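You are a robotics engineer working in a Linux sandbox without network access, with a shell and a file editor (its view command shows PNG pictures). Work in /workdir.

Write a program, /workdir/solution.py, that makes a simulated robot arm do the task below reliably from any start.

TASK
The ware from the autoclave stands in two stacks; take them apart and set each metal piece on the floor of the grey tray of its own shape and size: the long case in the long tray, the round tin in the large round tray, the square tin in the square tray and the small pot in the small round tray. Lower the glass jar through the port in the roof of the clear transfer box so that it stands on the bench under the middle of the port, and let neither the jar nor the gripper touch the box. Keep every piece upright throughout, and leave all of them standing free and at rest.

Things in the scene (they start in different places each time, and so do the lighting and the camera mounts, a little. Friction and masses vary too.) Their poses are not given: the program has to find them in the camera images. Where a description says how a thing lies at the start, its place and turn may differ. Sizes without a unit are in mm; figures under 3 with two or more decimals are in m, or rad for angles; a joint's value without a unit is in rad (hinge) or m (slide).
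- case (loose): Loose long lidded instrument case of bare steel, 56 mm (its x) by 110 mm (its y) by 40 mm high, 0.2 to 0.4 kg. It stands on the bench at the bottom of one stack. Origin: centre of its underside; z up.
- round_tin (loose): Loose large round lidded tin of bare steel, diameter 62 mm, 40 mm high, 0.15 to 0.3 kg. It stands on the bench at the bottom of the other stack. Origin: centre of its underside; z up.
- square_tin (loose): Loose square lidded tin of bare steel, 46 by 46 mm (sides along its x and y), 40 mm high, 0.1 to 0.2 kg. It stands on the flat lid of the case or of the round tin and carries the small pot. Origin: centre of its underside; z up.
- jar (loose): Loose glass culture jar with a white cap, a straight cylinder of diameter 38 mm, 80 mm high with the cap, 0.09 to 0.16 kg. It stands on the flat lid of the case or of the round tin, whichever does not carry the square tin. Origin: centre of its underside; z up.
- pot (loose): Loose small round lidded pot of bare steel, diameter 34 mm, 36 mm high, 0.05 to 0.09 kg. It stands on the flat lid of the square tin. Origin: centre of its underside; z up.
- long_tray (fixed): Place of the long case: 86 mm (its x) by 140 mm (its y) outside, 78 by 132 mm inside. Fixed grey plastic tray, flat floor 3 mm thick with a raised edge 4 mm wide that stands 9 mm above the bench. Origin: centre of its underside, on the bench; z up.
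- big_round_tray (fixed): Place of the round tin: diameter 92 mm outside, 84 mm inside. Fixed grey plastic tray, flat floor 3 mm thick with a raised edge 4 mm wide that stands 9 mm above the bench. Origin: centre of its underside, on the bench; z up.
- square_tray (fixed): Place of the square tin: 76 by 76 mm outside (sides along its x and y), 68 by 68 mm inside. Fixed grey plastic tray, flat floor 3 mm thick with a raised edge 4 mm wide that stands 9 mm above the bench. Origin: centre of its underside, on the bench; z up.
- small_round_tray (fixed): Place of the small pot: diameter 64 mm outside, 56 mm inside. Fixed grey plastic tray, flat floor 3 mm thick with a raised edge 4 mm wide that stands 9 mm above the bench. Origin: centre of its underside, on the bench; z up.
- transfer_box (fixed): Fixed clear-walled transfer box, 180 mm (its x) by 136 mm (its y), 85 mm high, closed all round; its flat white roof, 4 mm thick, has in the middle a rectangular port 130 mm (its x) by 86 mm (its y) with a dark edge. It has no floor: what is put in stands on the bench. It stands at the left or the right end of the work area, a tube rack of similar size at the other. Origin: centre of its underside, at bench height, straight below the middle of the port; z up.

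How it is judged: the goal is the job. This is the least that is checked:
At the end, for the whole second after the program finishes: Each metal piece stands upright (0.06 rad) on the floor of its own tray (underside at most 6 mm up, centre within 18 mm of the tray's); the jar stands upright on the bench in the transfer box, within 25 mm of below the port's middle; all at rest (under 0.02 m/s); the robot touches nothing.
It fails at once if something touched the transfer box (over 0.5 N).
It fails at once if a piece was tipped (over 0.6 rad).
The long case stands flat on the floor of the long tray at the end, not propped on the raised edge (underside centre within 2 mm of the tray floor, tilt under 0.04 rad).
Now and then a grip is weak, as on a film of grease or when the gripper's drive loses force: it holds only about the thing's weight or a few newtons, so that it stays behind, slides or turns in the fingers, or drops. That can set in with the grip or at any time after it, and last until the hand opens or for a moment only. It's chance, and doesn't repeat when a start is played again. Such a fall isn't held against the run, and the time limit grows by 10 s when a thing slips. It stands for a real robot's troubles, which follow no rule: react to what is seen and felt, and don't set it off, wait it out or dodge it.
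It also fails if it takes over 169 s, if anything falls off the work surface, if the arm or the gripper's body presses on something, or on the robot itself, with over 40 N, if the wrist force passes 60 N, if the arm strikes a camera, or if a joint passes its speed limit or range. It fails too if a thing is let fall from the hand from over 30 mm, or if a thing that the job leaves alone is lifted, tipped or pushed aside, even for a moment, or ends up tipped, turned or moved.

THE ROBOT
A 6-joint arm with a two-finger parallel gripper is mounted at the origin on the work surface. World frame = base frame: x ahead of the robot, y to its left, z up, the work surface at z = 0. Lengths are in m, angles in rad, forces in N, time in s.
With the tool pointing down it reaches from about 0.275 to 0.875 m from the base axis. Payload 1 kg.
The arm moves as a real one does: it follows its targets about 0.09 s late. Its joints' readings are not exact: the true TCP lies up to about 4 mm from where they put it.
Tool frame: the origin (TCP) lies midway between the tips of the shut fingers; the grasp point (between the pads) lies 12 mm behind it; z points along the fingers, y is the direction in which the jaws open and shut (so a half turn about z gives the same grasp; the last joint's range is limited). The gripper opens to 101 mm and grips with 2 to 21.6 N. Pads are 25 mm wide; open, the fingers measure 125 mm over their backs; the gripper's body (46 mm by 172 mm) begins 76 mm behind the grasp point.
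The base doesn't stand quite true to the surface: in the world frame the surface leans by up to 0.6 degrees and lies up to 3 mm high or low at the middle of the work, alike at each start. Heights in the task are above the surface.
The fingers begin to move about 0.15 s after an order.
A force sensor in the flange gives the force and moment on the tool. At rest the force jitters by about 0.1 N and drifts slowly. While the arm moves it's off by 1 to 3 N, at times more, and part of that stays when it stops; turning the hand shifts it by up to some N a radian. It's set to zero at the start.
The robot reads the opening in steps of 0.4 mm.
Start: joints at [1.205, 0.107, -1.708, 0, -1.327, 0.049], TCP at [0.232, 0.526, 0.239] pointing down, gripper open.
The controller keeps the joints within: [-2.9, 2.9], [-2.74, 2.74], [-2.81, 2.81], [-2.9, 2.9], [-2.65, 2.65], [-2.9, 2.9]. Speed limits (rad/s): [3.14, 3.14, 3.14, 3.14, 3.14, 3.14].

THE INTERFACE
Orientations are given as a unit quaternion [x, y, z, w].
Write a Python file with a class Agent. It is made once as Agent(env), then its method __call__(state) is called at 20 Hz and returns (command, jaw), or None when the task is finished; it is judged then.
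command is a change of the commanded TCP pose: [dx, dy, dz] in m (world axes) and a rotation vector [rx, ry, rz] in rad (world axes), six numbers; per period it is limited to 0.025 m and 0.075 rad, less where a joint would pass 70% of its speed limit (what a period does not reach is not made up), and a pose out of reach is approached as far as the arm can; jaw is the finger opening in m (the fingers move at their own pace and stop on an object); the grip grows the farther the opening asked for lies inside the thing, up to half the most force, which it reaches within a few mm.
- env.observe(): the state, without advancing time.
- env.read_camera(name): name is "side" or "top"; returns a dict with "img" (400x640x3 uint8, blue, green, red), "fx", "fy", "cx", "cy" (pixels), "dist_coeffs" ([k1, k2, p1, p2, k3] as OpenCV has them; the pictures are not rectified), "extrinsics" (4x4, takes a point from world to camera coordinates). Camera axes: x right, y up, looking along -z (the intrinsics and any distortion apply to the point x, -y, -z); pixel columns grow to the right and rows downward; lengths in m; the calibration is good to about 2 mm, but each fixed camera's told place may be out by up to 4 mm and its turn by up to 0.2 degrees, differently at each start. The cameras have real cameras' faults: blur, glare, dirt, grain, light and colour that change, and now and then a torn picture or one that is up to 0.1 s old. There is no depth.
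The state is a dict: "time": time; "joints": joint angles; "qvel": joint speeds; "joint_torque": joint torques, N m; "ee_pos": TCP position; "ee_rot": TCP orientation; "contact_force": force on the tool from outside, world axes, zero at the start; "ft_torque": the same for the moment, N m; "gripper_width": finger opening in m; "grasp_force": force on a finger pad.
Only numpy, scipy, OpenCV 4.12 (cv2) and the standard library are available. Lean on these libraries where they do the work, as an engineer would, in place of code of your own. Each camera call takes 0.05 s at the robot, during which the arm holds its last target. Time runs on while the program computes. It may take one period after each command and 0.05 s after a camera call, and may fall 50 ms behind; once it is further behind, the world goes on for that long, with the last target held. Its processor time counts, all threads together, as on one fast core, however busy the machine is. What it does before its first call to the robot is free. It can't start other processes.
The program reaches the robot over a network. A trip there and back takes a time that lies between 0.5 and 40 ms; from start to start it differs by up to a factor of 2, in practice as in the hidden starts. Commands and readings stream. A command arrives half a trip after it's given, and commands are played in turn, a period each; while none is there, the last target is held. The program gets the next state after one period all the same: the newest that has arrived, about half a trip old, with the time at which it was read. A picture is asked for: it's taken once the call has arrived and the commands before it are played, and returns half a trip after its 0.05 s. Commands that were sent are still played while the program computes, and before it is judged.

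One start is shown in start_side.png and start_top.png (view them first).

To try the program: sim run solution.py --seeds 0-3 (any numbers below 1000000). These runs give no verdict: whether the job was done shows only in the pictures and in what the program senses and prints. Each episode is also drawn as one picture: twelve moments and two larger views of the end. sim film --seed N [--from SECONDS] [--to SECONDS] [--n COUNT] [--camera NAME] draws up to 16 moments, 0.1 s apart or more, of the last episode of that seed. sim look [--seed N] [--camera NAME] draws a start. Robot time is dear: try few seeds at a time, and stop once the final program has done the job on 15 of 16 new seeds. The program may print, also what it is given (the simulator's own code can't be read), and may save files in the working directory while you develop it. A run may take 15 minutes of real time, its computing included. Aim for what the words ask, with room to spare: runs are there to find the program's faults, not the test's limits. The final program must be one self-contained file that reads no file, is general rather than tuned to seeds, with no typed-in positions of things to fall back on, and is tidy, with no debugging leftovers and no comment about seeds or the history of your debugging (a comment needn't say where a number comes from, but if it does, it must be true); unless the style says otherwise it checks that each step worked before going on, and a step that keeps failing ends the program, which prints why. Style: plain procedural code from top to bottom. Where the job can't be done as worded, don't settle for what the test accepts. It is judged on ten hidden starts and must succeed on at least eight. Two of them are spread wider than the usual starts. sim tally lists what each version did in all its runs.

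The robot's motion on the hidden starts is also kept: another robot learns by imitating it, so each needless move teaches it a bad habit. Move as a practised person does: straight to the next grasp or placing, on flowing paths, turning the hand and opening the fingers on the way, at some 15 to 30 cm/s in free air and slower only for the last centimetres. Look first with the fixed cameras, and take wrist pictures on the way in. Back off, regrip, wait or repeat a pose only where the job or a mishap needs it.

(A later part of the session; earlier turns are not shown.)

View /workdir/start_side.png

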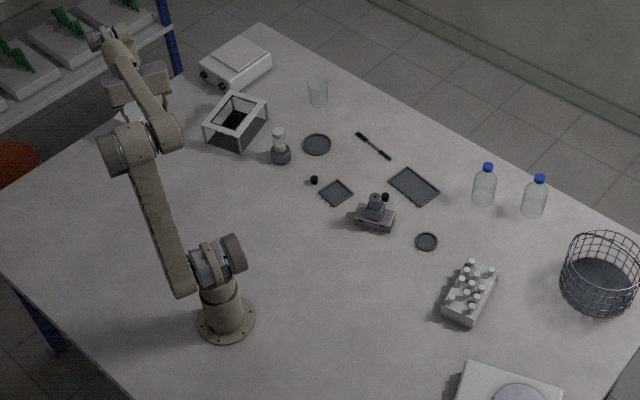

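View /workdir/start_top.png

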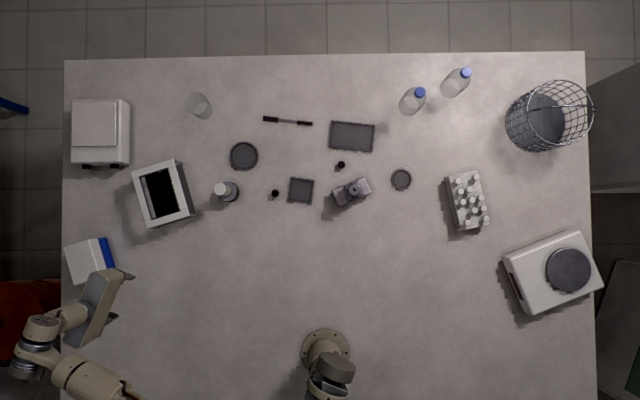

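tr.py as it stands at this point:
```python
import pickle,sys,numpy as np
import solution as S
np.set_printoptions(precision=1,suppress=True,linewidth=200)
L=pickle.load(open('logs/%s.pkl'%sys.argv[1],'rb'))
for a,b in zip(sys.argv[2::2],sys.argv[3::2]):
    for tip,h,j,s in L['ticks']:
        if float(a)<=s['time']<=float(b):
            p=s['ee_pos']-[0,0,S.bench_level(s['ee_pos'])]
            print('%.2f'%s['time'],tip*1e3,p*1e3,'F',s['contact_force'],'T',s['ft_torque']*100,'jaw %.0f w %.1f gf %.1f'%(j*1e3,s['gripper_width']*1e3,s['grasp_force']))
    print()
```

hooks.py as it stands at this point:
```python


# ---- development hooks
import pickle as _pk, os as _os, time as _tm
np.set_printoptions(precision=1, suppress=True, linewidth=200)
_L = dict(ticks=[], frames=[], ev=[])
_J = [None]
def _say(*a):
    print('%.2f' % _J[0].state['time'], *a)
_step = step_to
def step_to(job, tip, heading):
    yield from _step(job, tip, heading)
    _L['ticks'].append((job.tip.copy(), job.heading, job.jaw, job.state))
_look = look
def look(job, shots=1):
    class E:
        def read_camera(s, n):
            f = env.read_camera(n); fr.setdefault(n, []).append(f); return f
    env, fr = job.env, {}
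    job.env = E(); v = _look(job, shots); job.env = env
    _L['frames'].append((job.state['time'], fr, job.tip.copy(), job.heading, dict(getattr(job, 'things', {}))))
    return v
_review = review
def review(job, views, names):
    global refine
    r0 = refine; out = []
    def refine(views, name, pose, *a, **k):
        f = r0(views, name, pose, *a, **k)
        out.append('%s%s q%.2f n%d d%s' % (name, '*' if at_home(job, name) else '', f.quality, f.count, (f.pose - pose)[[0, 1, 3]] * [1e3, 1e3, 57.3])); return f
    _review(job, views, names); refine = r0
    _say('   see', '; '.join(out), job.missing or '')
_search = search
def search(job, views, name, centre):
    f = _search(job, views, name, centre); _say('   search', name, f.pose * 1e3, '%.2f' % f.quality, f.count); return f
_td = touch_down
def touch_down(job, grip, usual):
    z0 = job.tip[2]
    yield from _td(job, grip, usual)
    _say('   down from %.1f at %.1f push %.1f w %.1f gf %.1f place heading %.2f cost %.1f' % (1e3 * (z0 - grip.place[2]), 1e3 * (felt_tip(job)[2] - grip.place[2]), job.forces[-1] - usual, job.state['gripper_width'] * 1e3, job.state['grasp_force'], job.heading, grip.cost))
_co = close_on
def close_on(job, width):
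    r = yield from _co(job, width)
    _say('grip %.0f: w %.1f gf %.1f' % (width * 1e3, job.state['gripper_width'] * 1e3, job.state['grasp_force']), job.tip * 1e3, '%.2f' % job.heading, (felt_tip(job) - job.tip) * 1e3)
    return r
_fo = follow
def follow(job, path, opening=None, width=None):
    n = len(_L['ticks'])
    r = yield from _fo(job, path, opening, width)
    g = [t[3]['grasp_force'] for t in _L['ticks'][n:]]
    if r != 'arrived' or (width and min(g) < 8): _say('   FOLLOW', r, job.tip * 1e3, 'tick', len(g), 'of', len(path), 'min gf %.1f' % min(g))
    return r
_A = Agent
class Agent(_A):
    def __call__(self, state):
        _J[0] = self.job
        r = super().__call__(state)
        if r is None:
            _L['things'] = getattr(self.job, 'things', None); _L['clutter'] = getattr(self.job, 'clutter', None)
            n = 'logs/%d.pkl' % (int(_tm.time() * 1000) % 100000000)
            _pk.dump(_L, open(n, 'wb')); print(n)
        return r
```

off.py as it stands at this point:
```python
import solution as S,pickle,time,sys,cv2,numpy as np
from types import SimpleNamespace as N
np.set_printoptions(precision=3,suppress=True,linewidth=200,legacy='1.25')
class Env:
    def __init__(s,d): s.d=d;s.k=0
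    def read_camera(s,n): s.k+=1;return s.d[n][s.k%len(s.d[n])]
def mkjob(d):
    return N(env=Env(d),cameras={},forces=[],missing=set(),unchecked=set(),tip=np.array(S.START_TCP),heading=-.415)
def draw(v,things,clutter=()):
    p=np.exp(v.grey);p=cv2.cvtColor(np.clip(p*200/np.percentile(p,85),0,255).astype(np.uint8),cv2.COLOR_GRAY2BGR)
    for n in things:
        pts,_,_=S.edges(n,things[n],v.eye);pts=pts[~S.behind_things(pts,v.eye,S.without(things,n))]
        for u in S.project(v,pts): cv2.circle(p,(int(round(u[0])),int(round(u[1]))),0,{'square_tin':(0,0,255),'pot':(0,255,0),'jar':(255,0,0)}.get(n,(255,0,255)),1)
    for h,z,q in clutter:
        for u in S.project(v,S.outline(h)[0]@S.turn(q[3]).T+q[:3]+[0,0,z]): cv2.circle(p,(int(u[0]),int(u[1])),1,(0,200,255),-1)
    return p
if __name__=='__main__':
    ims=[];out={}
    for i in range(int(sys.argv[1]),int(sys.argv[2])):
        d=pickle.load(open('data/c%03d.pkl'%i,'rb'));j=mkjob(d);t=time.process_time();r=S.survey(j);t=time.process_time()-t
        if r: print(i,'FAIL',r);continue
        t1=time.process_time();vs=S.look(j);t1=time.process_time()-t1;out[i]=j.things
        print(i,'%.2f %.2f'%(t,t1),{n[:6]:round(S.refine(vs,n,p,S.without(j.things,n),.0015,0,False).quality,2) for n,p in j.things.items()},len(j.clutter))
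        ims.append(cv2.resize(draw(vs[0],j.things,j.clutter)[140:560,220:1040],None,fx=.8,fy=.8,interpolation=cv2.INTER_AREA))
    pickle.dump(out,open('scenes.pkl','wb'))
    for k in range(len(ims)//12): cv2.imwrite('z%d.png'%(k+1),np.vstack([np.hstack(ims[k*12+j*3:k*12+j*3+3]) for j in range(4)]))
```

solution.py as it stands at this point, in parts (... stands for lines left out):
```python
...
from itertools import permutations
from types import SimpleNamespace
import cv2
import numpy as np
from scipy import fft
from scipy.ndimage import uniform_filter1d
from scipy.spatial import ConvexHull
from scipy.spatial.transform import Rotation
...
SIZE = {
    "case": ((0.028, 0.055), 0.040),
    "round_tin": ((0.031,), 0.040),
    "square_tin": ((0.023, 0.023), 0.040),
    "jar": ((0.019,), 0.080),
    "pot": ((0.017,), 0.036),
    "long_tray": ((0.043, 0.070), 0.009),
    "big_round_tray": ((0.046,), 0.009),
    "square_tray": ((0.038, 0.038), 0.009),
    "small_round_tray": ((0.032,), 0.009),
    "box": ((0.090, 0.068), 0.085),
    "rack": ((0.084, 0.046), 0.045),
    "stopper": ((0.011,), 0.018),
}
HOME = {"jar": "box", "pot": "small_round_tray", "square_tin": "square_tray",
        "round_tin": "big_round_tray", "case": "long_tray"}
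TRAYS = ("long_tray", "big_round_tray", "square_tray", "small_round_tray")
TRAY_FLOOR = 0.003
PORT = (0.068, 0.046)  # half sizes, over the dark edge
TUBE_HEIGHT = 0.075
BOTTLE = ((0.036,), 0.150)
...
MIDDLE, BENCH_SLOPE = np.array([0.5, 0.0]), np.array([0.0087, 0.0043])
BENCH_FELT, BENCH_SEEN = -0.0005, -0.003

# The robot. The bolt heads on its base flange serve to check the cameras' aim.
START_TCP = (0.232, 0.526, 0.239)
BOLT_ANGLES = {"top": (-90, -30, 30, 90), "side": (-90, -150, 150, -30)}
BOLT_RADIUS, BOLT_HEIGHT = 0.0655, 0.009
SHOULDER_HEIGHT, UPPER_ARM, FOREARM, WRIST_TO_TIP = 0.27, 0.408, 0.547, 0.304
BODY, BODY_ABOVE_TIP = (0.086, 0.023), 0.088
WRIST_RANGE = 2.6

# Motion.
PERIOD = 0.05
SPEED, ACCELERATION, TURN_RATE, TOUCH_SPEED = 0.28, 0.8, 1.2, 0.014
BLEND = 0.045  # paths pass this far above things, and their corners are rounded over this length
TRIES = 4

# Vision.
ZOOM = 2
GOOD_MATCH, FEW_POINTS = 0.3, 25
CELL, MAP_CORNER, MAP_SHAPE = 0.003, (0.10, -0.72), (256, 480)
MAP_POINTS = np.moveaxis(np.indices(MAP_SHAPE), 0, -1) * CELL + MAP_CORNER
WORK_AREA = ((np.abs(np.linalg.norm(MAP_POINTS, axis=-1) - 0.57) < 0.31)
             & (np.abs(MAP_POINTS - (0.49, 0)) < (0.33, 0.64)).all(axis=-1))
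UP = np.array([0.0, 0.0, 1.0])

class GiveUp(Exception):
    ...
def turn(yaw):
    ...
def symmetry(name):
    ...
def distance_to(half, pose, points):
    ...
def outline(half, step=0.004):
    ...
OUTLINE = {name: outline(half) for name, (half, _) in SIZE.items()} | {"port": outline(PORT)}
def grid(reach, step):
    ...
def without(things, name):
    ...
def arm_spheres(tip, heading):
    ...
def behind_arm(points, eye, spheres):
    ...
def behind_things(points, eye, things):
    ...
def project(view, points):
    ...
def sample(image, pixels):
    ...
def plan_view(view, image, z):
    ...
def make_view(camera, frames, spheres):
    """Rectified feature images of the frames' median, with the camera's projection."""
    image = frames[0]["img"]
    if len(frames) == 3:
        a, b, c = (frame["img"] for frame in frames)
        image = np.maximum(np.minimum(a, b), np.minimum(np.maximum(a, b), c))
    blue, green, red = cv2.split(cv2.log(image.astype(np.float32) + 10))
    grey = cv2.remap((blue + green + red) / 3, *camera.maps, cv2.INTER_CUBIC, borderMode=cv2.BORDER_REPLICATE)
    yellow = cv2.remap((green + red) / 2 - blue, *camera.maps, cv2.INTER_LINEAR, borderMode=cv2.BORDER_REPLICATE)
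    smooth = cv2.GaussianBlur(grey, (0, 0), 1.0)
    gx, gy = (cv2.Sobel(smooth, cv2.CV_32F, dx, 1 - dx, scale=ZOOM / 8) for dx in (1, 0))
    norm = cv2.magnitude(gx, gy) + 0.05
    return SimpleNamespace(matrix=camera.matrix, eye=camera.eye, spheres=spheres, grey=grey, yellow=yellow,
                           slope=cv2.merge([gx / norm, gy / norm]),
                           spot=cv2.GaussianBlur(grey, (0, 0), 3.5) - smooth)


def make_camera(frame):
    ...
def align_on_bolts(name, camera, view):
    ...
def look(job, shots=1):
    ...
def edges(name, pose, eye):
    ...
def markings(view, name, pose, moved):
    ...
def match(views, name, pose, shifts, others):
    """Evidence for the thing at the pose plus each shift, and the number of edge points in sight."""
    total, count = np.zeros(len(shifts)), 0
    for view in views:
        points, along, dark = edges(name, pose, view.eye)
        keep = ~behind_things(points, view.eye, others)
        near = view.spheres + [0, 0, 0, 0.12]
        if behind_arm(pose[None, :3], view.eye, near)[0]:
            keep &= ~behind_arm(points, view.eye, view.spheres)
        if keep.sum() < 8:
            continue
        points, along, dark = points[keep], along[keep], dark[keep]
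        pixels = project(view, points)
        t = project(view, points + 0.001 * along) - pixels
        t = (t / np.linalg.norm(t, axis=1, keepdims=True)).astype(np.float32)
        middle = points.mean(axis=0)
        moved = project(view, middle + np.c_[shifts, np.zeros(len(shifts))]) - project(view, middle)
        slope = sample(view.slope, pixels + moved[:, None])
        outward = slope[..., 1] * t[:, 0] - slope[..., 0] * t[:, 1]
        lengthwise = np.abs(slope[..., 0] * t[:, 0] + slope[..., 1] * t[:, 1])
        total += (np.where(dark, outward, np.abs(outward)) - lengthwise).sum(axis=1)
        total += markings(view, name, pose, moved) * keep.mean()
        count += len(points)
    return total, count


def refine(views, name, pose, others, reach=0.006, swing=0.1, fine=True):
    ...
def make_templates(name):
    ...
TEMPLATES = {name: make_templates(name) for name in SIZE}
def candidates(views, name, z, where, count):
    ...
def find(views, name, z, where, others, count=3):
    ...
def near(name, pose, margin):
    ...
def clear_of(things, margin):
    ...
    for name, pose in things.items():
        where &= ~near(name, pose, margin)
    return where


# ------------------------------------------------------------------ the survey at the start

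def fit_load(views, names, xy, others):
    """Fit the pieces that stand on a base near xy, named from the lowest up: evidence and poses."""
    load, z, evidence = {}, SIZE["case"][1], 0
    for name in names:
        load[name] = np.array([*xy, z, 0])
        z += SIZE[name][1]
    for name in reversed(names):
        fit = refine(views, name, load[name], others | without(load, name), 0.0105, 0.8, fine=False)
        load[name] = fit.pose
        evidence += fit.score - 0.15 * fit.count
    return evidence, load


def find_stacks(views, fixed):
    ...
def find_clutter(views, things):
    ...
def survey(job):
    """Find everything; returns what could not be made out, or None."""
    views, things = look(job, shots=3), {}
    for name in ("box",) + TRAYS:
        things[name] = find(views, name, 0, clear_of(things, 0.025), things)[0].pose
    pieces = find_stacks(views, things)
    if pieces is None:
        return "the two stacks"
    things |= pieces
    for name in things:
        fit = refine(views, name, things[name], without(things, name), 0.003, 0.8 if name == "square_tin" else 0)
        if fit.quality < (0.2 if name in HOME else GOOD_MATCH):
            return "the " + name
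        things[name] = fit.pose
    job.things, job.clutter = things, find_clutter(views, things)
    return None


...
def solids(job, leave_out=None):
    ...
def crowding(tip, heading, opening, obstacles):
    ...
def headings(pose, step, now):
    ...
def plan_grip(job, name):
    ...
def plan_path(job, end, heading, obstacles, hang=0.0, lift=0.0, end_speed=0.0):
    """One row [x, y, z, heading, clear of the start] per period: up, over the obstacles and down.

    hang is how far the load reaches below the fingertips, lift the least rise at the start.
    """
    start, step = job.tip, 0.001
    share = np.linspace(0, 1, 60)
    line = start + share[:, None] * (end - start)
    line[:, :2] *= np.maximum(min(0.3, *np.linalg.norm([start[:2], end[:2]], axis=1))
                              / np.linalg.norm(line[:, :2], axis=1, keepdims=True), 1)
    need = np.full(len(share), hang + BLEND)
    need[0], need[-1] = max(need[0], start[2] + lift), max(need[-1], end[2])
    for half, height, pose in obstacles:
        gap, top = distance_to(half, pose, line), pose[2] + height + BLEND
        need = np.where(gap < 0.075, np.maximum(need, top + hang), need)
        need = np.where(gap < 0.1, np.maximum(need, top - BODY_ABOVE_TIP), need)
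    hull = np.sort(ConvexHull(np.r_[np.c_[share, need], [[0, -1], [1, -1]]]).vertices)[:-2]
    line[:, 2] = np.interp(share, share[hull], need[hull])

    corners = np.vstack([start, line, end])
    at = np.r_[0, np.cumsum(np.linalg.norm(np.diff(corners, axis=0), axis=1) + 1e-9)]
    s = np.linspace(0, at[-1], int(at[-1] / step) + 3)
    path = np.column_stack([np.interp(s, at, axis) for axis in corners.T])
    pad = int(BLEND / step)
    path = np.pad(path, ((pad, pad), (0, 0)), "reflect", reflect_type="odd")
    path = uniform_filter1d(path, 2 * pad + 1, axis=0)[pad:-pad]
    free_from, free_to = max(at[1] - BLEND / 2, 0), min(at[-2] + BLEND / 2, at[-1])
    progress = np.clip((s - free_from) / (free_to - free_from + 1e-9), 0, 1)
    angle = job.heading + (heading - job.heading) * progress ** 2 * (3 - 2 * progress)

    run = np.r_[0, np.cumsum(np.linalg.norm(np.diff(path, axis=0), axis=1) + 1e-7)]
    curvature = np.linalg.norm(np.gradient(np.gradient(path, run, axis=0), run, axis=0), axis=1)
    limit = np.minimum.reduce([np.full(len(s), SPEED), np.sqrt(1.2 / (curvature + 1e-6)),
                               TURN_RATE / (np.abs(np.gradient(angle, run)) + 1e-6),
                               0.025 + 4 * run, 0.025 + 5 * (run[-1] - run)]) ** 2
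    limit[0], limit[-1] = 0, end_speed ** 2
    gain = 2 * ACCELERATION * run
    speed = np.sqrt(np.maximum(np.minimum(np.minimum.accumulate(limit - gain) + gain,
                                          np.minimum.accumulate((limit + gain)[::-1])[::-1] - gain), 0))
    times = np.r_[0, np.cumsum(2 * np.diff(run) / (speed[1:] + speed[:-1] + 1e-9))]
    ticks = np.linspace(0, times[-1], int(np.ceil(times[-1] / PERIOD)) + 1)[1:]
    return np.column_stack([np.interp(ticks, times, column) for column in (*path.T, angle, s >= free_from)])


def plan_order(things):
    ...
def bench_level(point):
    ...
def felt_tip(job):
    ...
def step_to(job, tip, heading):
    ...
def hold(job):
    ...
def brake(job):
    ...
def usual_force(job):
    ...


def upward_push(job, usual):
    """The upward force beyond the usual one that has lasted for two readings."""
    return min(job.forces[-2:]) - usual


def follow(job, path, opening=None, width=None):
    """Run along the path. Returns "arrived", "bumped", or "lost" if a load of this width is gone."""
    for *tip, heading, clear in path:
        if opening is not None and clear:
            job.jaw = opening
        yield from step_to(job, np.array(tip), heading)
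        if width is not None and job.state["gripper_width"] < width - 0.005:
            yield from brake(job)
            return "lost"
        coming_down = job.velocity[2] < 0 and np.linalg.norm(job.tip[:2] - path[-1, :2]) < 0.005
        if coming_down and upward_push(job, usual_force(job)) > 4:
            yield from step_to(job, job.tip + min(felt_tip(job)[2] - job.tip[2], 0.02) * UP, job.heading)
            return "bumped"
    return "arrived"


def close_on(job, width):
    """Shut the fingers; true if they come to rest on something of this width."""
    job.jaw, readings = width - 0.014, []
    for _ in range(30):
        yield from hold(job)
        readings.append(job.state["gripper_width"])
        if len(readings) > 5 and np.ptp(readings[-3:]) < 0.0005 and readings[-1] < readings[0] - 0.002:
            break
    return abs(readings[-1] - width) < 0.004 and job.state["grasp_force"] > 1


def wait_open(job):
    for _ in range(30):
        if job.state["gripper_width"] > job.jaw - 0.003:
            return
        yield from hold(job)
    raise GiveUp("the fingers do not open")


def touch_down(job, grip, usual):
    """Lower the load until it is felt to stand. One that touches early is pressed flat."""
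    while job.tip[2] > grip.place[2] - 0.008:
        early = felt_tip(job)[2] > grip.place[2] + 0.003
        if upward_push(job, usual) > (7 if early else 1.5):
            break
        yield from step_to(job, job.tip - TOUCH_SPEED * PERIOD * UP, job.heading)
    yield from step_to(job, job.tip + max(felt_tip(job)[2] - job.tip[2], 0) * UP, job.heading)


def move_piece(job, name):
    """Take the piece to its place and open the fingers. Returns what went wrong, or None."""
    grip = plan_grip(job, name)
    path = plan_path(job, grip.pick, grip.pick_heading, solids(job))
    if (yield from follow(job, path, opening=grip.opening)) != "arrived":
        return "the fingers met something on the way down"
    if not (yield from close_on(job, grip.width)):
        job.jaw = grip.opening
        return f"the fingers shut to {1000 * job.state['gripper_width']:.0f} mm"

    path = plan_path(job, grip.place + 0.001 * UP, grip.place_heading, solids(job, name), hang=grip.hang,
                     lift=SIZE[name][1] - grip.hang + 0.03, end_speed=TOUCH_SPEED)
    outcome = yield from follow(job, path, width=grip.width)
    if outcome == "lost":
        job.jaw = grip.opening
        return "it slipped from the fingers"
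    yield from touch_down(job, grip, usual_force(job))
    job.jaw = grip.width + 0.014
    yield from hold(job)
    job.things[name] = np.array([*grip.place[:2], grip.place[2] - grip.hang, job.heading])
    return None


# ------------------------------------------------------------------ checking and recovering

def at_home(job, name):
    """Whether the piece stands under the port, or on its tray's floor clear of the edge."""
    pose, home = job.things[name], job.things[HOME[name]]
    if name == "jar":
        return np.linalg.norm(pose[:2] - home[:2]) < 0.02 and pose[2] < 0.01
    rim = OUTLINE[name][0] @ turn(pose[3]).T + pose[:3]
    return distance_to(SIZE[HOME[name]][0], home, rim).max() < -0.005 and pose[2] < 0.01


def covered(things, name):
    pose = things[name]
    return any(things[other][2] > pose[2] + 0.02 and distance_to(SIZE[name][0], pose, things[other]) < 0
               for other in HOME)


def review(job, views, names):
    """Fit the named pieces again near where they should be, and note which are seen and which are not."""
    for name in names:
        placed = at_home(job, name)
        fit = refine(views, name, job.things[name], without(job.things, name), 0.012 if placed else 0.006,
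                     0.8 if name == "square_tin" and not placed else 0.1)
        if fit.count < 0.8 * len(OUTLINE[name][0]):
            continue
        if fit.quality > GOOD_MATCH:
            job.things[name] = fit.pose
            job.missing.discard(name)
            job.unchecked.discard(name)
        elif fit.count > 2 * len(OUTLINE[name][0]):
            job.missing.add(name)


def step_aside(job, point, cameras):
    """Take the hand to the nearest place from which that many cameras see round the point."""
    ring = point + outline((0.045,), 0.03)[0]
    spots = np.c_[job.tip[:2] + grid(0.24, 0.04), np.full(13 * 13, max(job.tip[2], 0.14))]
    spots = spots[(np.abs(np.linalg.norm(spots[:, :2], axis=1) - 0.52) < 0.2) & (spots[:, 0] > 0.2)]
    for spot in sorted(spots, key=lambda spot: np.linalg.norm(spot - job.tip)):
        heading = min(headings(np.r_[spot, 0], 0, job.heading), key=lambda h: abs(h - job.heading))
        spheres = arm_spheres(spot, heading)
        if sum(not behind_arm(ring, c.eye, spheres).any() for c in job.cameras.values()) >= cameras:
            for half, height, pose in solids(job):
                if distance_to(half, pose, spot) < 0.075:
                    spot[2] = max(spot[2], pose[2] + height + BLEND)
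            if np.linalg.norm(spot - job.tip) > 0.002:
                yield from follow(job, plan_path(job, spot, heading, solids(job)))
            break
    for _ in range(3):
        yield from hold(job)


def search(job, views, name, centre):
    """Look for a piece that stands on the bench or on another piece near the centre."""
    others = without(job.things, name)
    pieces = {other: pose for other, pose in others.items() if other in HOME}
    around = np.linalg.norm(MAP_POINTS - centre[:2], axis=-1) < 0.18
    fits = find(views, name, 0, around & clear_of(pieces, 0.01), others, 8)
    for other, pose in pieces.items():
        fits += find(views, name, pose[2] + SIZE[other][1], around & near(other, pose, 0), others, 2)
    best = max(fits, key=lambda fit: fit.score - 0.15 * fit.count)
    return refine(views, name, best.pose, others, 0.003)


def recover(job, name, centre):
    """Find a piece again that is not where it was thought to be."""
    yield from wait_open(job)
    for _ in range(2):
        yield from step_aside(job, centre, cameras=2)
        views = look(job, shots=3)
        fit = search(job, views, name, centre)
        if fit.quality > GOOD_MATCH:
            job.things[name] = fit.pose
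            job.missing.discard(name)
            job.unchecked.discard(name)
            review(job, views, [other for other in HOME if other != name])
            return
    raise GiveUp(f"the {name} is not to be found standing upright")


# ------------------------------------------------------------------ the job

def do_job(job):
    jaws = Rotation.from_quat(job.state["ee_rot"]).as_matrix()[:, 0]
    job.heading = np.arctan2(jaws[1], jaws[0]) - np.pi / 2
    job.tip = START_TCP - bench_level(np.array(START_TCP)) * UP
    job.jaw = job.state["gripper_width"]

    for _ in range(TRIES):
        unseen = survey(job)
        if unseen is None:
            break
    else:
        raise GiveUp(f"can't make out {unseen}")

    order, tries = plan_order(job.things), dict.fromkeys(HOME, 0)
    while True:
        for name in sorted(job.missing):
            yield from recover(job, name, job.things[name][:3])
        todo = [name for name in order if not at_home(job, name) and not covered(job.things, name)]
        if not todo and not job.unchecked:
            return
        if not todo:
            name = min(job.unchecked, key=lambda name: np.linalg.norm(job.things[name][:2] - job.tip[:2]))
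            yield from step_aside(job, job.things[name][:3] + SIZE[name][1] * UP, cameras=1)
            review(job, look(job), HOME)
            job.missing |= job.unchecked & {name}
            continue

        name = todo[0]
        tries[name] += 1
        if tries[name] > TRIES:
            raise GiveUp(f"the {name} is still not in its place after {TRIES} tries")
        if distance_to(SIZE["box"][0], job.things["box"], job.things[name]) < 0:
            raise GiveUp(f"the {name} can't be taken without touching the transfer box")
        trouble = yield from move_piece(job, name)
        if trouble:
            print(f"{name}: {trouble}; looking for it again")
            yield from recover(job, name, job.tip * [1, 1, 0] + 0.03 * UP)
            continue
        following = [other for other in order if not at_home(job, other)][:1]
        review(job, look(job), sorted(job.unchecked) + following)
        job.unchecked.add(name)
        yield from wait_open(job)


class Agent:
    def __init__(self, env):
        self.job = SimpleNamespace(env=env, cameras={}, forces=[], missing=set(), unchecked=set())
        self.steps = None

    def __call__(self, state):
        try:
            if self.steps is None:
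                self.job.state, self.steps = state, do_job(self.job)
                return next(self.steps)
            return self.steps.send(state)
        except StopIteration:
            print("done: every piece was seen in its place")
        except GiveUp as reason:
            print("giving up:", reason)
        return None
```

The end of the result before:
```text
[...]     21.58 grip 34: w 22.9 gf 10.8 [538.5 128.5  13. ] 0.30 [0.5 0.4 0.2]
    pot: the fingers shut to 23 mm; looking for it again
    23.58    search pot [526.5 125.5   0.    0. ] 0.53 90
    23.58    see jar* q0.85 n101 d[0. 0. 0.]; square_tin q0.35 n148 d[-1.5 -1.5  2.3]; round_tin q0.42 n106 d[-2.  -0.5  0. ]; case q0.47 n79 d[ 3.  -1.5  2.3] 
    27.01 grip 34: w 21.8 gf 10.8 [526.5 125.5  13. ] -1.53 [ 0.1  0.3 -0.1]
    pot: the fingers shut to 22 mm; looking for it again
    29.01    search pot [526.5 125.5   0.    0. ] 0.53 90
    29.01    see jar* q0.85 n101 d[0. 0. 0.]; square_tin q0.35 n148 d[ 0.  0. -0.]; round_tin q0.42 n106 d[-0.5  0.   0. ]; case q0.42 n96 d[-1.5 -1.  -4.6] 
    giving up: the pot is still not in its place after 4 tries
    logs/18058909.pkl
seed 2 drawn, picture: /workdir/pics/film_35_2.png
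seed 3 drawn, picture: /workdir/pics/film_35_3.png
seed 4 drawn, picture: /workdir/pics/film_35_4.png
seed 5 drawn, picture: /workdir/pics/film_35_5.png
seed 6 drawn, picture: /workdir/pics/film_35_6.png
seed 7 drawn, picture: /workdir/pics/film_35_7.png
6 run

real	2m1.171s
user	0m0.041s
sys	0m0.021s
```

```bash
cd /workdir; cat > fr.py <<'E'
import pickle,sys,numpy as np,cv2
from off import *
def views_at(L,k):
    j=mkjob(L['frames'][0][1]);S.look(j,3)
    t,fr,tip,h,things=L['frames'][k];j.env=Env(fr);j.tip,j.heading=tip,h;j.things=dict(things);j.clutter=L['clutter']
    return j,S.look(j,len(fr['top'])),fr
if __name__=='__main__':
    L=pickle.load(open('logs/%s.pkl'%sys.argv[1],'rb'));print([round(f[0],1) for f in L['frames']]);ims=[]
    for k in map(int,sys.argv[4:]):
        j,vs,fr=views_at(L,k);r=[]
        for v,n in zip(vs,('top','side')):
            im=cv2.remap(fr[n][0]['img'],*j.cameras[n].maps,cv2.INTER_CUBIC)
            q=S.project(v,np.array([float(sys.argv[2]),float(sys.argv[3]),.04]))
            r.append(cv2.resize(cv2.getRectSubPix(im,(240,240),tuple(q)),None,fx=2,fy=2,interpolation=cv2.INTER_CUBIC))
        ims.append(np.vstack(r))
    cv2.imwrite('z1.png',np.hstack(ims))
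E
python3 fr.py 18058909 .66 -.09 1 2 3; python3 tr.py 18058909 11.3 12.2;python3 tr.py 18031953 4.9 5.9 17.3 18.1
```

View /workdir/z1.png

```text
[0.0, 8.2, 13.8, 18.6, 23.6, 29.0]
11.34 [670.5 -93.5  93. ] [670.4 -93.6  92.7] F [-0.1  0.4  0. ] T [-0.3  0.4 -0.4] jaw 20 w 33.8 gf 10.8
11.39 [670.5 -93.5  93.7] [670.3 -93.6  92.7] F [-0.   0.8 -0.1] T [-1.7  0.9 -0.4] jaw 20 w 33.8 gf 10.8
11.44 [670.5 -93.5  95. ] [670.4 -93.6  92.7] F [-0.2  0.2 -0.4] T [-0.3 -0.1  0.6] jaw 20 w 33.8 gf 8.1
11.49 [670.5 -93.5  96.8] [670.2 -93.5  92.8] F [ 0.3  0.6 -0.4] T [ 0.  -3.2 -0.9] jaw 20 w 33.8 gf 3.1
11.54 [670.5 -93.5  99. ] [669.3 -93.4  93.1] F [-0.4  0.2 -0.8] T [-1.3 -2.1 -0.3] jaw 20 w 33.8 gf 2.7
11.59 [670.5 -93.5 101.7] [668.4 -93.2  94.1] F [-0.6 -0.3 -0.9] T [-2.1  1.2  2. ] jaw 20 w 33.8 gf 2.7
11.64 [670.4 -93.5 105. ] [668.4 -93.2  96.3] F [-0.4  0.9 -0.1] T [0.4 3.3 0.5] jaw 20 w 33.8 gf 2.7
11.69 [670.1 -93.4 109. ] [668.6 -93.2  99.6] F [-1.3  0.7 -0.6] T [ 0.2  4.7 -0.9] jaw 20 w 33.8 gf 2.7
11.74 [669.4 -93.3 113.9] [669.  -93.2 103.6] F [-1.3 -0.5 -0.7] T [-2.1  0.6  0.6] jaw 20 w 33.8 gf 2.7
11.79 [667.9 -93.1 119.7] [669.  -93.2 108.2] F [-1.   0.  -2.3] T [-0.7  0.3  1.1] jaw 20 w 33.8 gf 2.7
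11.84 [665.  -92.7 126.5] [668.5 -93.1 113.4] F [-0.3  0.1 -1.5] T [-1.7 -3.6  0.9] jaw 20 w 33.4 gf 2.6
11.89 [659.6 -91.9 133.5] [667.  -92.9 119.6] F [-1.5  2.  -1.3] T [-0.7  1.9  0.7] jaw 20 w 25.9 gf 0.0
11.94 [655.9 -91.4 138.4] [664.6 -92.6 127. ] F [ 1.2  0.8 -0.7] T [-1.1 -5.8 -1.7] jaw 20 w 22.1 gf 0.0
11.99 [653.8 -91.1 141.2] [660.3 -91.9 135.1] F [-0.4  1.2 -0.2] T [ 0.3  6.1 -0.6] jaw 20 w 20.6 gf 0.0
12.04 [653.  -91.  142.2] [657.7 -91.3 142. ] F [-1.2  1.6 -0.3] T [ 0.1  8.  -1.1] jaw 20 w 20.2 gf 0.0
12.09 [653.  -91.  142.2] [656.9 -90.9 146. ] F [-0.6  0.7  1.2] T [ 0.2  2.7 -0.6] jaw 20 w 20.2 gf 0.0
12.14 [653.  -91.  142.2] [655.3 -90.8 146.4] F [-0.9  1.   0.6] T [-0.7  2.9 -0.3] jaw 60 w 19.9 gf 0.0
12.19 [653.  -91.  142.2] [653.9 -90.8 144.3] F [0.  0.4 0.7] T [-1.6  2.4 -0.9] jaw 60 w 19.9 gf 0.0

4.92 [614. -62.  78.] [614.2 -61.7  78. ] F [ 0.1 -0.5 -0.5] T [-6.6  0.8  3.8] jaw 24 w 37.9 gf 10.8
4.97 [614. -62.  78.] [614.2 -61.7  77.9] F [-0.2 -0.6 -0. ] T [-6.8  1.4  2.5] jaw 24 w 37.9 gf 10.8
5.03 [614.  -62.   78.7] [614.2 -61.7  77.9] F [ 0.  -0.3  0.3] T [-2.3 -0.5  3.7] jaw 24 w 37.9 gf 10.8
5.08 [614.  -62.   79.9] [614.2 -61.7  77.9] F [ 0.1 -0.5  0.3] T [-7.4  0.3  1.1] jaw 24 w 37.9 gf 6.9
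5.12 [614.  -62.   81.7] [614.1 -61.7  78. ] F [ 1.  -0.5 -0.2] T [-4.7 -8.8  2.5] jaw 24 w 37.9 gf 4.7
5.17 [614.  -62.   83.9] [613.3 -61.7  78.1] F [ 1.  -0.6 -0. ] T [-6.4 -7.2  3.3] jaw 24 w 37.9 gf 4.5
5.22 [614.  -62.   86.5] [612.  -61.6  78.9] F [ 0.1 -0.5 -0.3] T [-8.  -1.5  2.4] jaw 24 w 37.9 gf 4.5
5.28 [614.  -62.   89.8] [611.6 -61.6  80.7] F [ 0.4 -0.7 -0.9] T [-6.5 -5.7  4.1] jaw 24 w 37.9 gf 4.5
5.33 [614.  -62.   93.7] [611.8 -61.6  83.7] F [ 1.2 -0.2 -1.3] T [-3.4 -5.6  1.8] jaw 24 w 37.9 gf 4.5
5.38 [614.  -62.   98.5] [611.9 -61.5  87.4] F [-0.5  0.2 -1.4] T [-1.4  0.9  2.3] jaw 24 w 37.9 gf 4.5
5.42 [614.  -62.  104.3] [612.3 -61.5  91.7] F [-0.4 -0.3 -1.9] T [-1.  -0.5  2. ] jaw 24 w 37.9 gf 4.5
5.47 [613.9 -62.2 111.5] [612.5 -61.5  96.7] F [ 0.5 -0.6 -2.4] T [-5.9 -2.5  4.3] jaw 24 w 37.9 gf 4.5
5.53 [613.2 -63.4 120. ] [612.5 -61.5 102.7] F [ 0.4 -0.3 -1.5] T [-1.7  2.8  2.1] jaw 24 w 37.9 gf 4.5
5.58 [611.6 -66.3 129.9] [612.5 -61.5 109.8] F [ 1.5 -0.2 -1.9] T [-0.9 -2.4  1.8] jaw 24 w 37.9 gf 4.5
5.62 [608.8 -71.3 138.7] [612.1 -62.  118.4] F [ 0.2  0.4 -2.2] T [ 2.9 -1.9  2.2] jaw 24 w 37.1 gf 4.3
5.67 [604.9 -78.1 145.4] [611.4 -64.6 128.5] F [ 0.6 -0.6 -1.7] T [ 4.2 -8.   1.2] jaw 24 w 28.9 gf 0.0
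5.72 [602.2 -82.9 150.1] [610.1 -69.6 139. ] F [1.5 2.7 0.8] T [ 5.7 -4.  -0.5] jaw 24 w 25.5 gf 0.0
5.78 [600.7 -85.6 152.8] [607.6 -76.4 147.7] F [0.2 0.5 1.6] T [-2.7 -1.1  0.7] jaw 24 w 24.8 gf 0.0
5.83 [600.1 -86.7 153.8] [605.2 -82.7 153.5] F [-0.2 -1.8  2.9] T [-9.4  2.2 -0.6] jaw 24 w 24.4 gf 0.0
5.88 [600.1 -86.7 153.8] [603.5 -86.2 156.1] F [-0.4 -1.5  1.3] T [-5.8  0.7 -0.8] jaw 24 w 24.0 gf 0.0

17.32 [530. 115.  93.] [530.1 115.3  92.9] F [-0.1  0.1  0.3] T [-1.2  3.2 -1.6] jaw 20 w 33.8 gf 10.8
17.38 [530. 115.  93.] [530.1 115.3  92.9] F [-0.1 -0.2  0.3] T [-3.5  2.7 -0.3] jaw 20 w 33.8 gf 10.8
17.43 [530.  115.   93.7] [530.1 115.3  92.9] F [-0.1 -0.2  0.5] T [ 0.8  3.7 -2. ] jaw 20 w 33.8 gf 10.8
17.48 [530.  115.   94.9] [530.1 115.3  92.9] F [-0.1 -0.1  0.4] T [-2.8 -0.7 -0.7] jaw 20 w 33.8 gf 6.3
17.52 [530.  115.   96.7] [530.  115.2  92.9] F [ 0.3 -0.3  0.3] T [-2.8 -3.1 -0.1] jaw 20 w 33.8 gf 3.7
17.57 [530.  115.   98.9] [528.9 115.   93.1] F [-0.1 -0.7 -0.3] T [-1.8 -4.3  0.1] jaw 20 w 33.8 gf 3.5
17.62 [530.  115.  101.6] [527.8 114.7  94. ] F [-0.3 -0.5 -1.1] T [-3.3  0.1  2.1] jaw 20 w 33.8 gf 3.5
17.68 [529.9 115.1 104.8] [527.5 114.7  95.9] F [-0.6 -0.5 -2.2] T [-1.  -0.8  0.5] jaw 20 w 33.8 gf 3.5
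17.73 [529.8 115.3 108.8] [527.8 114.8  98.9] F [ 0.2 -0.7 -1.2] T [-4.5 -0.8  2. ] jaw 20 w 33.8 gf 3.5
17.77 [529.4 115.9 113.6] [528.3 114.9 102.8] F [ 0.1  0.2 -2.5] T [-2.9 -2.6  2.2] jaw 20 w 33.8 gf 3.5
17.82 [528.6 117.1 119.3] [528.6 115.  107.1] F [-0.9 -0.6 -1.9] T [-2.9 -3.7  0.7] jaw 20 w 33.8 gf 3.5
17.88 [527.  119.3 125.9] [528.5 115.5 112.1] F [ 0.8 -1.8 -1.8] T [-5.6 -7.3  2.3] jaw 20 w 33.8 gf 3.5
17.93 [524.2 123.5 133. ] [527.8 116.7 118. ] F [ 1.4 -1.7 -1.4] T [-5.2 -8.   0.4] jaw 20 w 27.4 gf 0.0
17.98 [522.2 126.4 138. ] [526.5 118.9 124.9] F [ 1.3 -1.6 -1.5] T [-9.8 -9.   0.7] jaw 20 w 22.5 gf 0.0
18.02 [521.  128.1 140.9] [524.5 122.9 132.2] F [0.9 0.5 1.4] T [-5.   1.4  2. ] jaw 20 w 21.0 gf 0.0
18.07 [520.6 128.7 141.9] [523.3 127.  138.7] F [ 0.5 -0.4  0.2] T [-1.3  1.   5.5] jaw 20 w 20.2 gf 0.0
```

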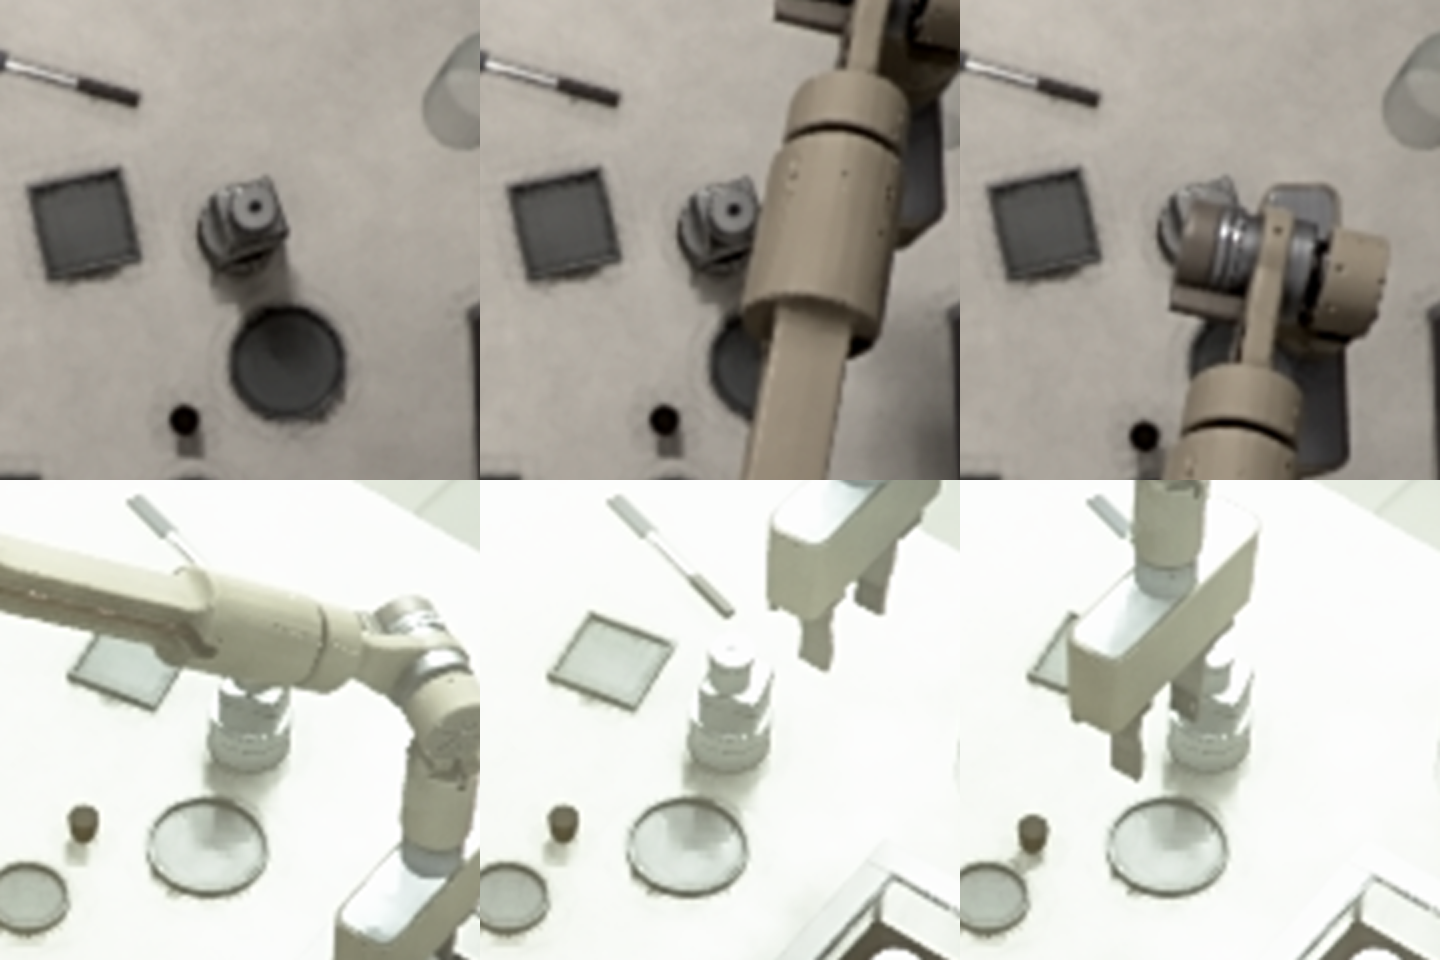

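```bash
cd /workdir; python3 - <<'E'
s=open('solution.py').read()
def rep(a,b):
    global s
    assert s.count(a)==1,(s.count(a),a)
    s=s.replace(a,b)
def between(a,b,new):
    global s
    i=s.index(a);j=s.index(b,i);s=s[:i]+new+s[j:]
rep("WRIST_RANGE = 2.6\n","WRIST_RANGE = 2.6\nFIRM_GRIP = 9.8  # N on a pad; a full grip gives 10.8\n")
rep("GOOD_MATCH, FEW_POINTS = 0.3, 25","GOOD_MATCH, POOR_MATCH, FEW_POINTS = 0.3, 0.2, 25")
rep("spheres=spheres, grey=grey, yellow=yellow,\n                           slope=cv2.merge([gx / norm, gy / norm]),",
    "spheres=spheres, things=None,\n                           grey=grey, yellow=yellow, slope=cv2.merge([gx / norm, gy / norm]),")
rep("""        keep = ~behind_things(points, view.eye, others)
        near = view.spheres + [0, 0, 0, 0.12]
        if behind_arm(pose[None, :3], view.eye, near)[0]:""","""        keep = ~behind_things(points, view.eye, without(view.things, name) if view.things else others)
        if behind_arm(pose[None, :3], view.eye, view.spheres + [0, 0, 0, 0.12])[0]:""")
rep('''    """Evidence for the thing at the pose plus each shift, and the number of edge points in sight."""''',
'''    """Evidence for the thing at the pose plus each shift, and the number of edge points in sight.

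    The others may hide parts of it; an older view brings its own record of how things stood.
    """''')
rep('''def fit_load(''','''def reconcile(views, things):
    """Shift the two projections until they agree on the trays; the nearer top camera yields less."""
    gaps = []
    for name in TRAYS:
        top, side = (refine([view], name, things[name], {}, swing=0) for view in views)
        if min(top.quality, side.quality) > 0.5:
            gaps.append(side.pose[:2] - top.pose[:2])
    if len(gaps) >= 2:
        for view, share in zip(views, (-0.3, 0.7)):
            view.matrix[:, 3] += share * view.matrix[:, :2] @ np.median(gaps, axis=0)


def fit_load(''')
rep("    pieces = find_stacks(views, things)\n","    reconcile(views, things)\n    pieces = find_stacks(views, things)\n")
rep("(0.2 if name in HOME else GOOD_MATCH)","(POOR_MATCH if name in HOME else GOOD_MATCH)")
rep("    job.things, job.clutter = things, find_clutter(views, things)\n","""    job.things, job.clutter, job.first_views = things, find_clutter(views, things), views
    for view in views:
        view.things = dict(things)
""")
rep("    hull = np.sort(","    if need.max() < start[2] + 0.02:\n        need = np.minimum(need, max(start[2], end[2]))\n    hull = np.sort(")
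between("def follow(","def wait_open(",'''def follow(job, path, opening=None, width=None):
    """Run along the path, setting the opening on the way or carrying a load of this width.

    Returns "arrived", "bumped", "lost", or "weak" if the grip fades as the load is being lifted off.
    """
    for *tip, heading, clear in path:
        if opening and clear:
            job.jaw = opening
        yield from step_to(job, np.array(tip), heading)
        if width and job.state["gripper_width"] < width - 0.005:
            job.lost_at = felt_tip(job) + job.velocity[:3] * [1, 1, 0]
            yield from brake(job)
            return "lost"
        if width and job.state["grasp_force"] < FIRM_GRIP and np.linalg.norm(job.tip - path[0, :3]) < 0.012:
            return "weak"
        coming_down = job.velocity[2] < 0 and np.linalg.norm(job.tip[:2] - path[-1, :2]) < 0.005
        if coming_down and upward_push(job, usual_force(job)) > 4:
            yield from step_to(job, job.tip + min(felt_tip(job)[2] - job.tip[2], 0.02) * UP, job.heading)
            return "bumped"
    return "arrived"


def close_on(job, width):
    """Shut the fingers; true if they come to rest on something of this width."""
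    job.jaw, readings = width - 0.014, []
    for _ in range(30):
        yield from hold(job)
        readings.append(job.state["gripper_width"])
        if len(readings) > 5 and np.ptp(readings[-3:]) < 0.0005 and readings[-1] < readings[0] - 0.002:
            break
    return abs(readings[-1] - width) < 0.004 and job.state["grasp_force"] > 1


''')
between("def move_piece(","# ------------------------------------------------------------------ checking",'''def move_piece(job, name):
    """Take the piece to its place and start to open the fingers. Returns what went wrong, or None."""
    grip = plan_grip(job, name)
    job.lost_at = grip.pick
    approach = plan_path(job, grip.pick, grip.pick_heading, solids(job))
    if (yield from follow(job, approach, opening=grip.opening)) != "arrived":
        return "the fingers met something on the way down"

    carry = plan_path(job, grip.place + 0.001 * UP, grip.place_heading, solids(job, name), hang=grip.hang,
                      lift=SIZE[name][1] - grip.hang + 0.03, end_speed=TOUCH_SPEED)
    for _ in range(TRIES):
        if not (yield from close_on(job, grip.width)):
            job.jaw = grip.opening
            return f"the fingers shut to {1000 * job.state['gripper_width']:.0f} mm"
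        outcome = yield from follow(job, carry, width=grip.width)
        if outcome != "weak":
            break
        print(f"{name}: the grip feels weak; gripping again")
        for tip in np.linspace(job.tip, grip.pick, 4)[1:]:
            yield from step_to(job, tip, grip.pick_heading)
        job.jaw = grip.width + 0.014
        yield from wait_open(job)
    else:
        raise GiveUp(f"the grip on the {name} stays weak")
    if outcome == "lost":
        job.jaw = grip.opening
        return "it slipped from the fingers"

    yield from touch_down(job, grip, usual_force(job))
    job.jaw = grip.width + 0.014
    yield from hold(job)
    job.things[name] = np.array([*grip.place[:2], grip.place[2] - grip.hang, job.heading])
    return None


''')
between("def review(","def step_aside(",'''def review(job, views, names):
    """Fit the named pieces again near where they should be, and note which are seen and which are not."""
    for name in names:
        pose, others = job.things[name], without(job.things, name)
        untouched = name not in job.handled
        swing = 0.8 if name == "square_tin" and not at_home(job, name) else 0.1
        fit = refine(views, name, pose, others, 0.006 if untouched else 0.012, swing)
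        if fit.count < 0.8 * len(OUTLINE[name][0]):
            continue
        if fit.quality > GOOD_MATCH:
            if untouched:
                fit = refine(views + job.first_views, name, fit.pose, others, 0.006)
            note_seen(job, name, fit.pose)
        elif fit.quality < POOR_MATCH and fit.count > 2 * len(OUTLINE[name][0]):
            job.missing.add(name)


def note_seen(job, name, pose):
    job.things[name] = pose
    job.missing.discard(name)
    job.unchecked.discard(name)


''')
between("def search(","# ------------------------------------------------------------------ the job",'''def search(job, views, name, centre):
    """The best fit near the centre of a piece that stands on the bench, in a tray or on another piece.

    What already looked like the piece in the first pictures, where it wasn't, counts for nothing.
    """
    others = without(job.things, name)
    pieces = {other: pose for other, pose in others.items() if other in HOME}
    around = np.linalg.norm(MAP_POINTS - centre[:2], axis=-1) < 0.18
    fits = [refine(views, name, job.things[name], others, 0.015, 0.8, fine=False)]
    fits += find(views, name, 0, around & clear_of(pieces, 0.01), others, 10)
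    for other, pose in pieces.items():
        fits += find(views, name, pose[2] + SIZE[other][1], around & near(other, pose, 0), others, 2)

    def merit(fit):
        novelty = 1
        if np.linalg.norm((fit.pose - job.first_views[0].things[name])[:3]) > 0.025:
            before = refine(job.first_views, name, fit.pose, others, 0.0015, 0, fine=False)
            novelty = 1 - np.clip(before.quality / max(fit.quality, 0.01), 0, 1) ** 2
        return novelty * (fit.score - 0.1 * fit.count) - 150 * np.linalg.norm(fit.pose[:2] - centre[:2])

    best = max(fits, key=merit)
    if merit(best) < 5:
        return None
    if best.pose[2] == 0 and any(distance_to(SIZE[tray][0], others[tray], best.pose) < 0 for tray in TRAYS):
        best.pose[2] = TRAY_FLOOR
    return refine(views, name, best.pose, others, 0.003)


def recover(job, name, centre):
    """Find a piece again that may not be where it was thought to be; true if it is found."""
    yield from wait_open(job)
    for _ in range(2):
        yield from step_aside(job, centre, cameras=2)
        views = look(job, shots=3)
        fit = search(job, views, name, centre)
        if fit and fit.quality > POOR_MATCH:
            note_seen(job, name, fit.pose)
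            job.handled.add(name)
            review(job, views, [other for other in HOME if other != name])
            return True
    return False


''')
between("    order, tries = plan_order","class Agent",'''    order, tries = plan_order(job.things), dict.fromkeys(HOME, 0)
    while True:
        for name in sorted(job.missing):
            if not (yield from recover(job, name, job.things[name][:3])):
                print(f"{name}: not to be seen; taking it to be where it was left")
                note_seen(job, name, job.things[name])
        todo = [name for name in order if not at_home(job, name) and not covered(job.things, name)]
        if not todo and not job.unchecked:
            return
        if not todo:
            name = min(job.unchecked, key=lambda name: np.linalg.norm(job.things[name][:2] - job.tip[:2]))
            yield from step_aside(job, job.things[name][:3] + SIZE[name][1] * UP, cameras=1)
            review(job, look(job), sorted(job.unchecked))
            job.missing |= job.unchecked & {name}
            continue

        name = todo[0]
        tries[name] += 1
        if tries[name] > TRIES:
            raise GiveUp(f"the {name} is still not in its place after {TRIES} tries")
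        if distance_to(SIZE["box"][0], job.things["box"], job.things[name]) < 0:
            raise GiveUp(f"the {name} can't be taken without touching the transfer box")
        trouble = yield from move_piece(job, name)
        job.handled.add(name)
        if trouble:
            print(f"{name}: {trouble}; looking for it again")
            if not (yield from recover(job, name, job.lost_at * [1, 1, 0] + job.things[name][2] * UP)):
                raise GiveUp(f"the {name} is not to be found standing upright")
            continue
        following = [other for other in order if not at_home(job, other)][:1]
        review(job, look(job), sorted(job.unchecked) + following)
        job.unchecked.add(name)
        yield from wait_open(job)


''')
rep("forces=[], missing=set(), unchecked=set())","forces=[], handled=set(), unchecked=set(), missing=set())")
rep('"done: every piece was seen in its place"','"done"')
open('solution.py','w').write(s)
h=open('hooks.py').read()
h=h.replace("_say('   search', name, f.pose * 1e3, '%.2f' % f.quality, f.count)","_say('   search', name, centre * 1e3, *((f.pose * 1e3, '%.2f' % f.quality, f.count) if f else ['none']))").replace("min(g) < 8","min(g) < 10")
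open('hooks.py','w').write(h)
E
sed -i 's/missing=set(),unchecked/handled=set(),missing=set(),unchecked/' off.py
cat > ts.py <<'E'
# offline test of search() on logged pictures: forget a piece's pose, give a rough centre
from off import *
import glob
rng=np.random.default_rng(0);bad=0;N_=0;fp=0;M=0
for f in sorted(glob.glob('logs/*.pkl')):
    L=pickle.load(open(f,'rb'));j=mkjob(L['frames'][0][1]);S.survey(j);first=dict(j.things)
    t,fr,tip,h,things=L['frames'][-1];j.env=Env(fr);j.tip,j.heading=tip,h;vs=S.look(j,len(fr['top']));out=[]
    for n in S.HOME:
        j.things=dict(things);true=things[n]
        if not S.at_home(j,n):continue
        ring=true[:3]+S.outline((.045,),.03)[0]
        if any(S.behind_arm(ring,v.eye,v.spheres).any() for v in vs):continue
        j.things[n]=first[n];c=true[:3]+np.r_[rng.normal(0,.03,2),0];t0=time.process_time()
        r=S.search(j,vs,n,c);e=np.linalg.norm((r.pose-true)[:3]) if r else 9;N_+=1;bad+=e>.008
        out.append('%s e%.0f q%.2f'%(n[:3],e*1e3,r.quality if r else 0))
        # absent: look where it no longer is
        if np.linalg.norm((first[n]-true)[:2])>.22:
            r=S.search(j,vs,n,first[n][:3]);M+=1
            if r and r.quality>S.POOR_MATCH: fp+=1;out.append('FALSE(%.2f %s)'%(r.quality,(r.pose-first[n])[:3]))
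    print(f,' | '.join(out))
print(bad,N_,fp,M)
L=pickle.load(open('logs/18058909.pkl','rb'));j=mkjob(L['frames'][0][1]);S.survey(j)
t,fr,tip,h,things=L['frames'][2];j.env=Env(fr);j.tip,j.heading=tip,h;j.things=things;print(S.search(j,S.look(j,3),'pot',np.array([.662,-.093,.08])))
E
OMP_NUM_THREADS=1 python3 ts.py
```

```text
logs/17859742.pkl pot e1 q0.72 | squ e1 q0.56
logs/17892423.pkl jar e1 q0.89 | pot e1 q0.81 | squ e1 q0.54 | rou e1 q0.61
logs/17997663.pkl 
logs/17997845.pkl jar e0 q0.89 | squ e1 q0.61 | cas e1 q0.62
logs/17999536.pkl jar e1 q0.88
logs/18031953.pkl jar e2 q0.79 | pot e1 q0.66
logs/18048236.pkl pot e1 q0.87 | squ e1 q0.52 | cas e2 q0.59
logs/18058909.pkl jar e0 q0.83
0 16 0 8
namespace(pose=array([ 0.667, -0.09 ,  0.08 ,  0.   ]), score=38.24847674369812, count=92, quality=0.4157443124315013)
```

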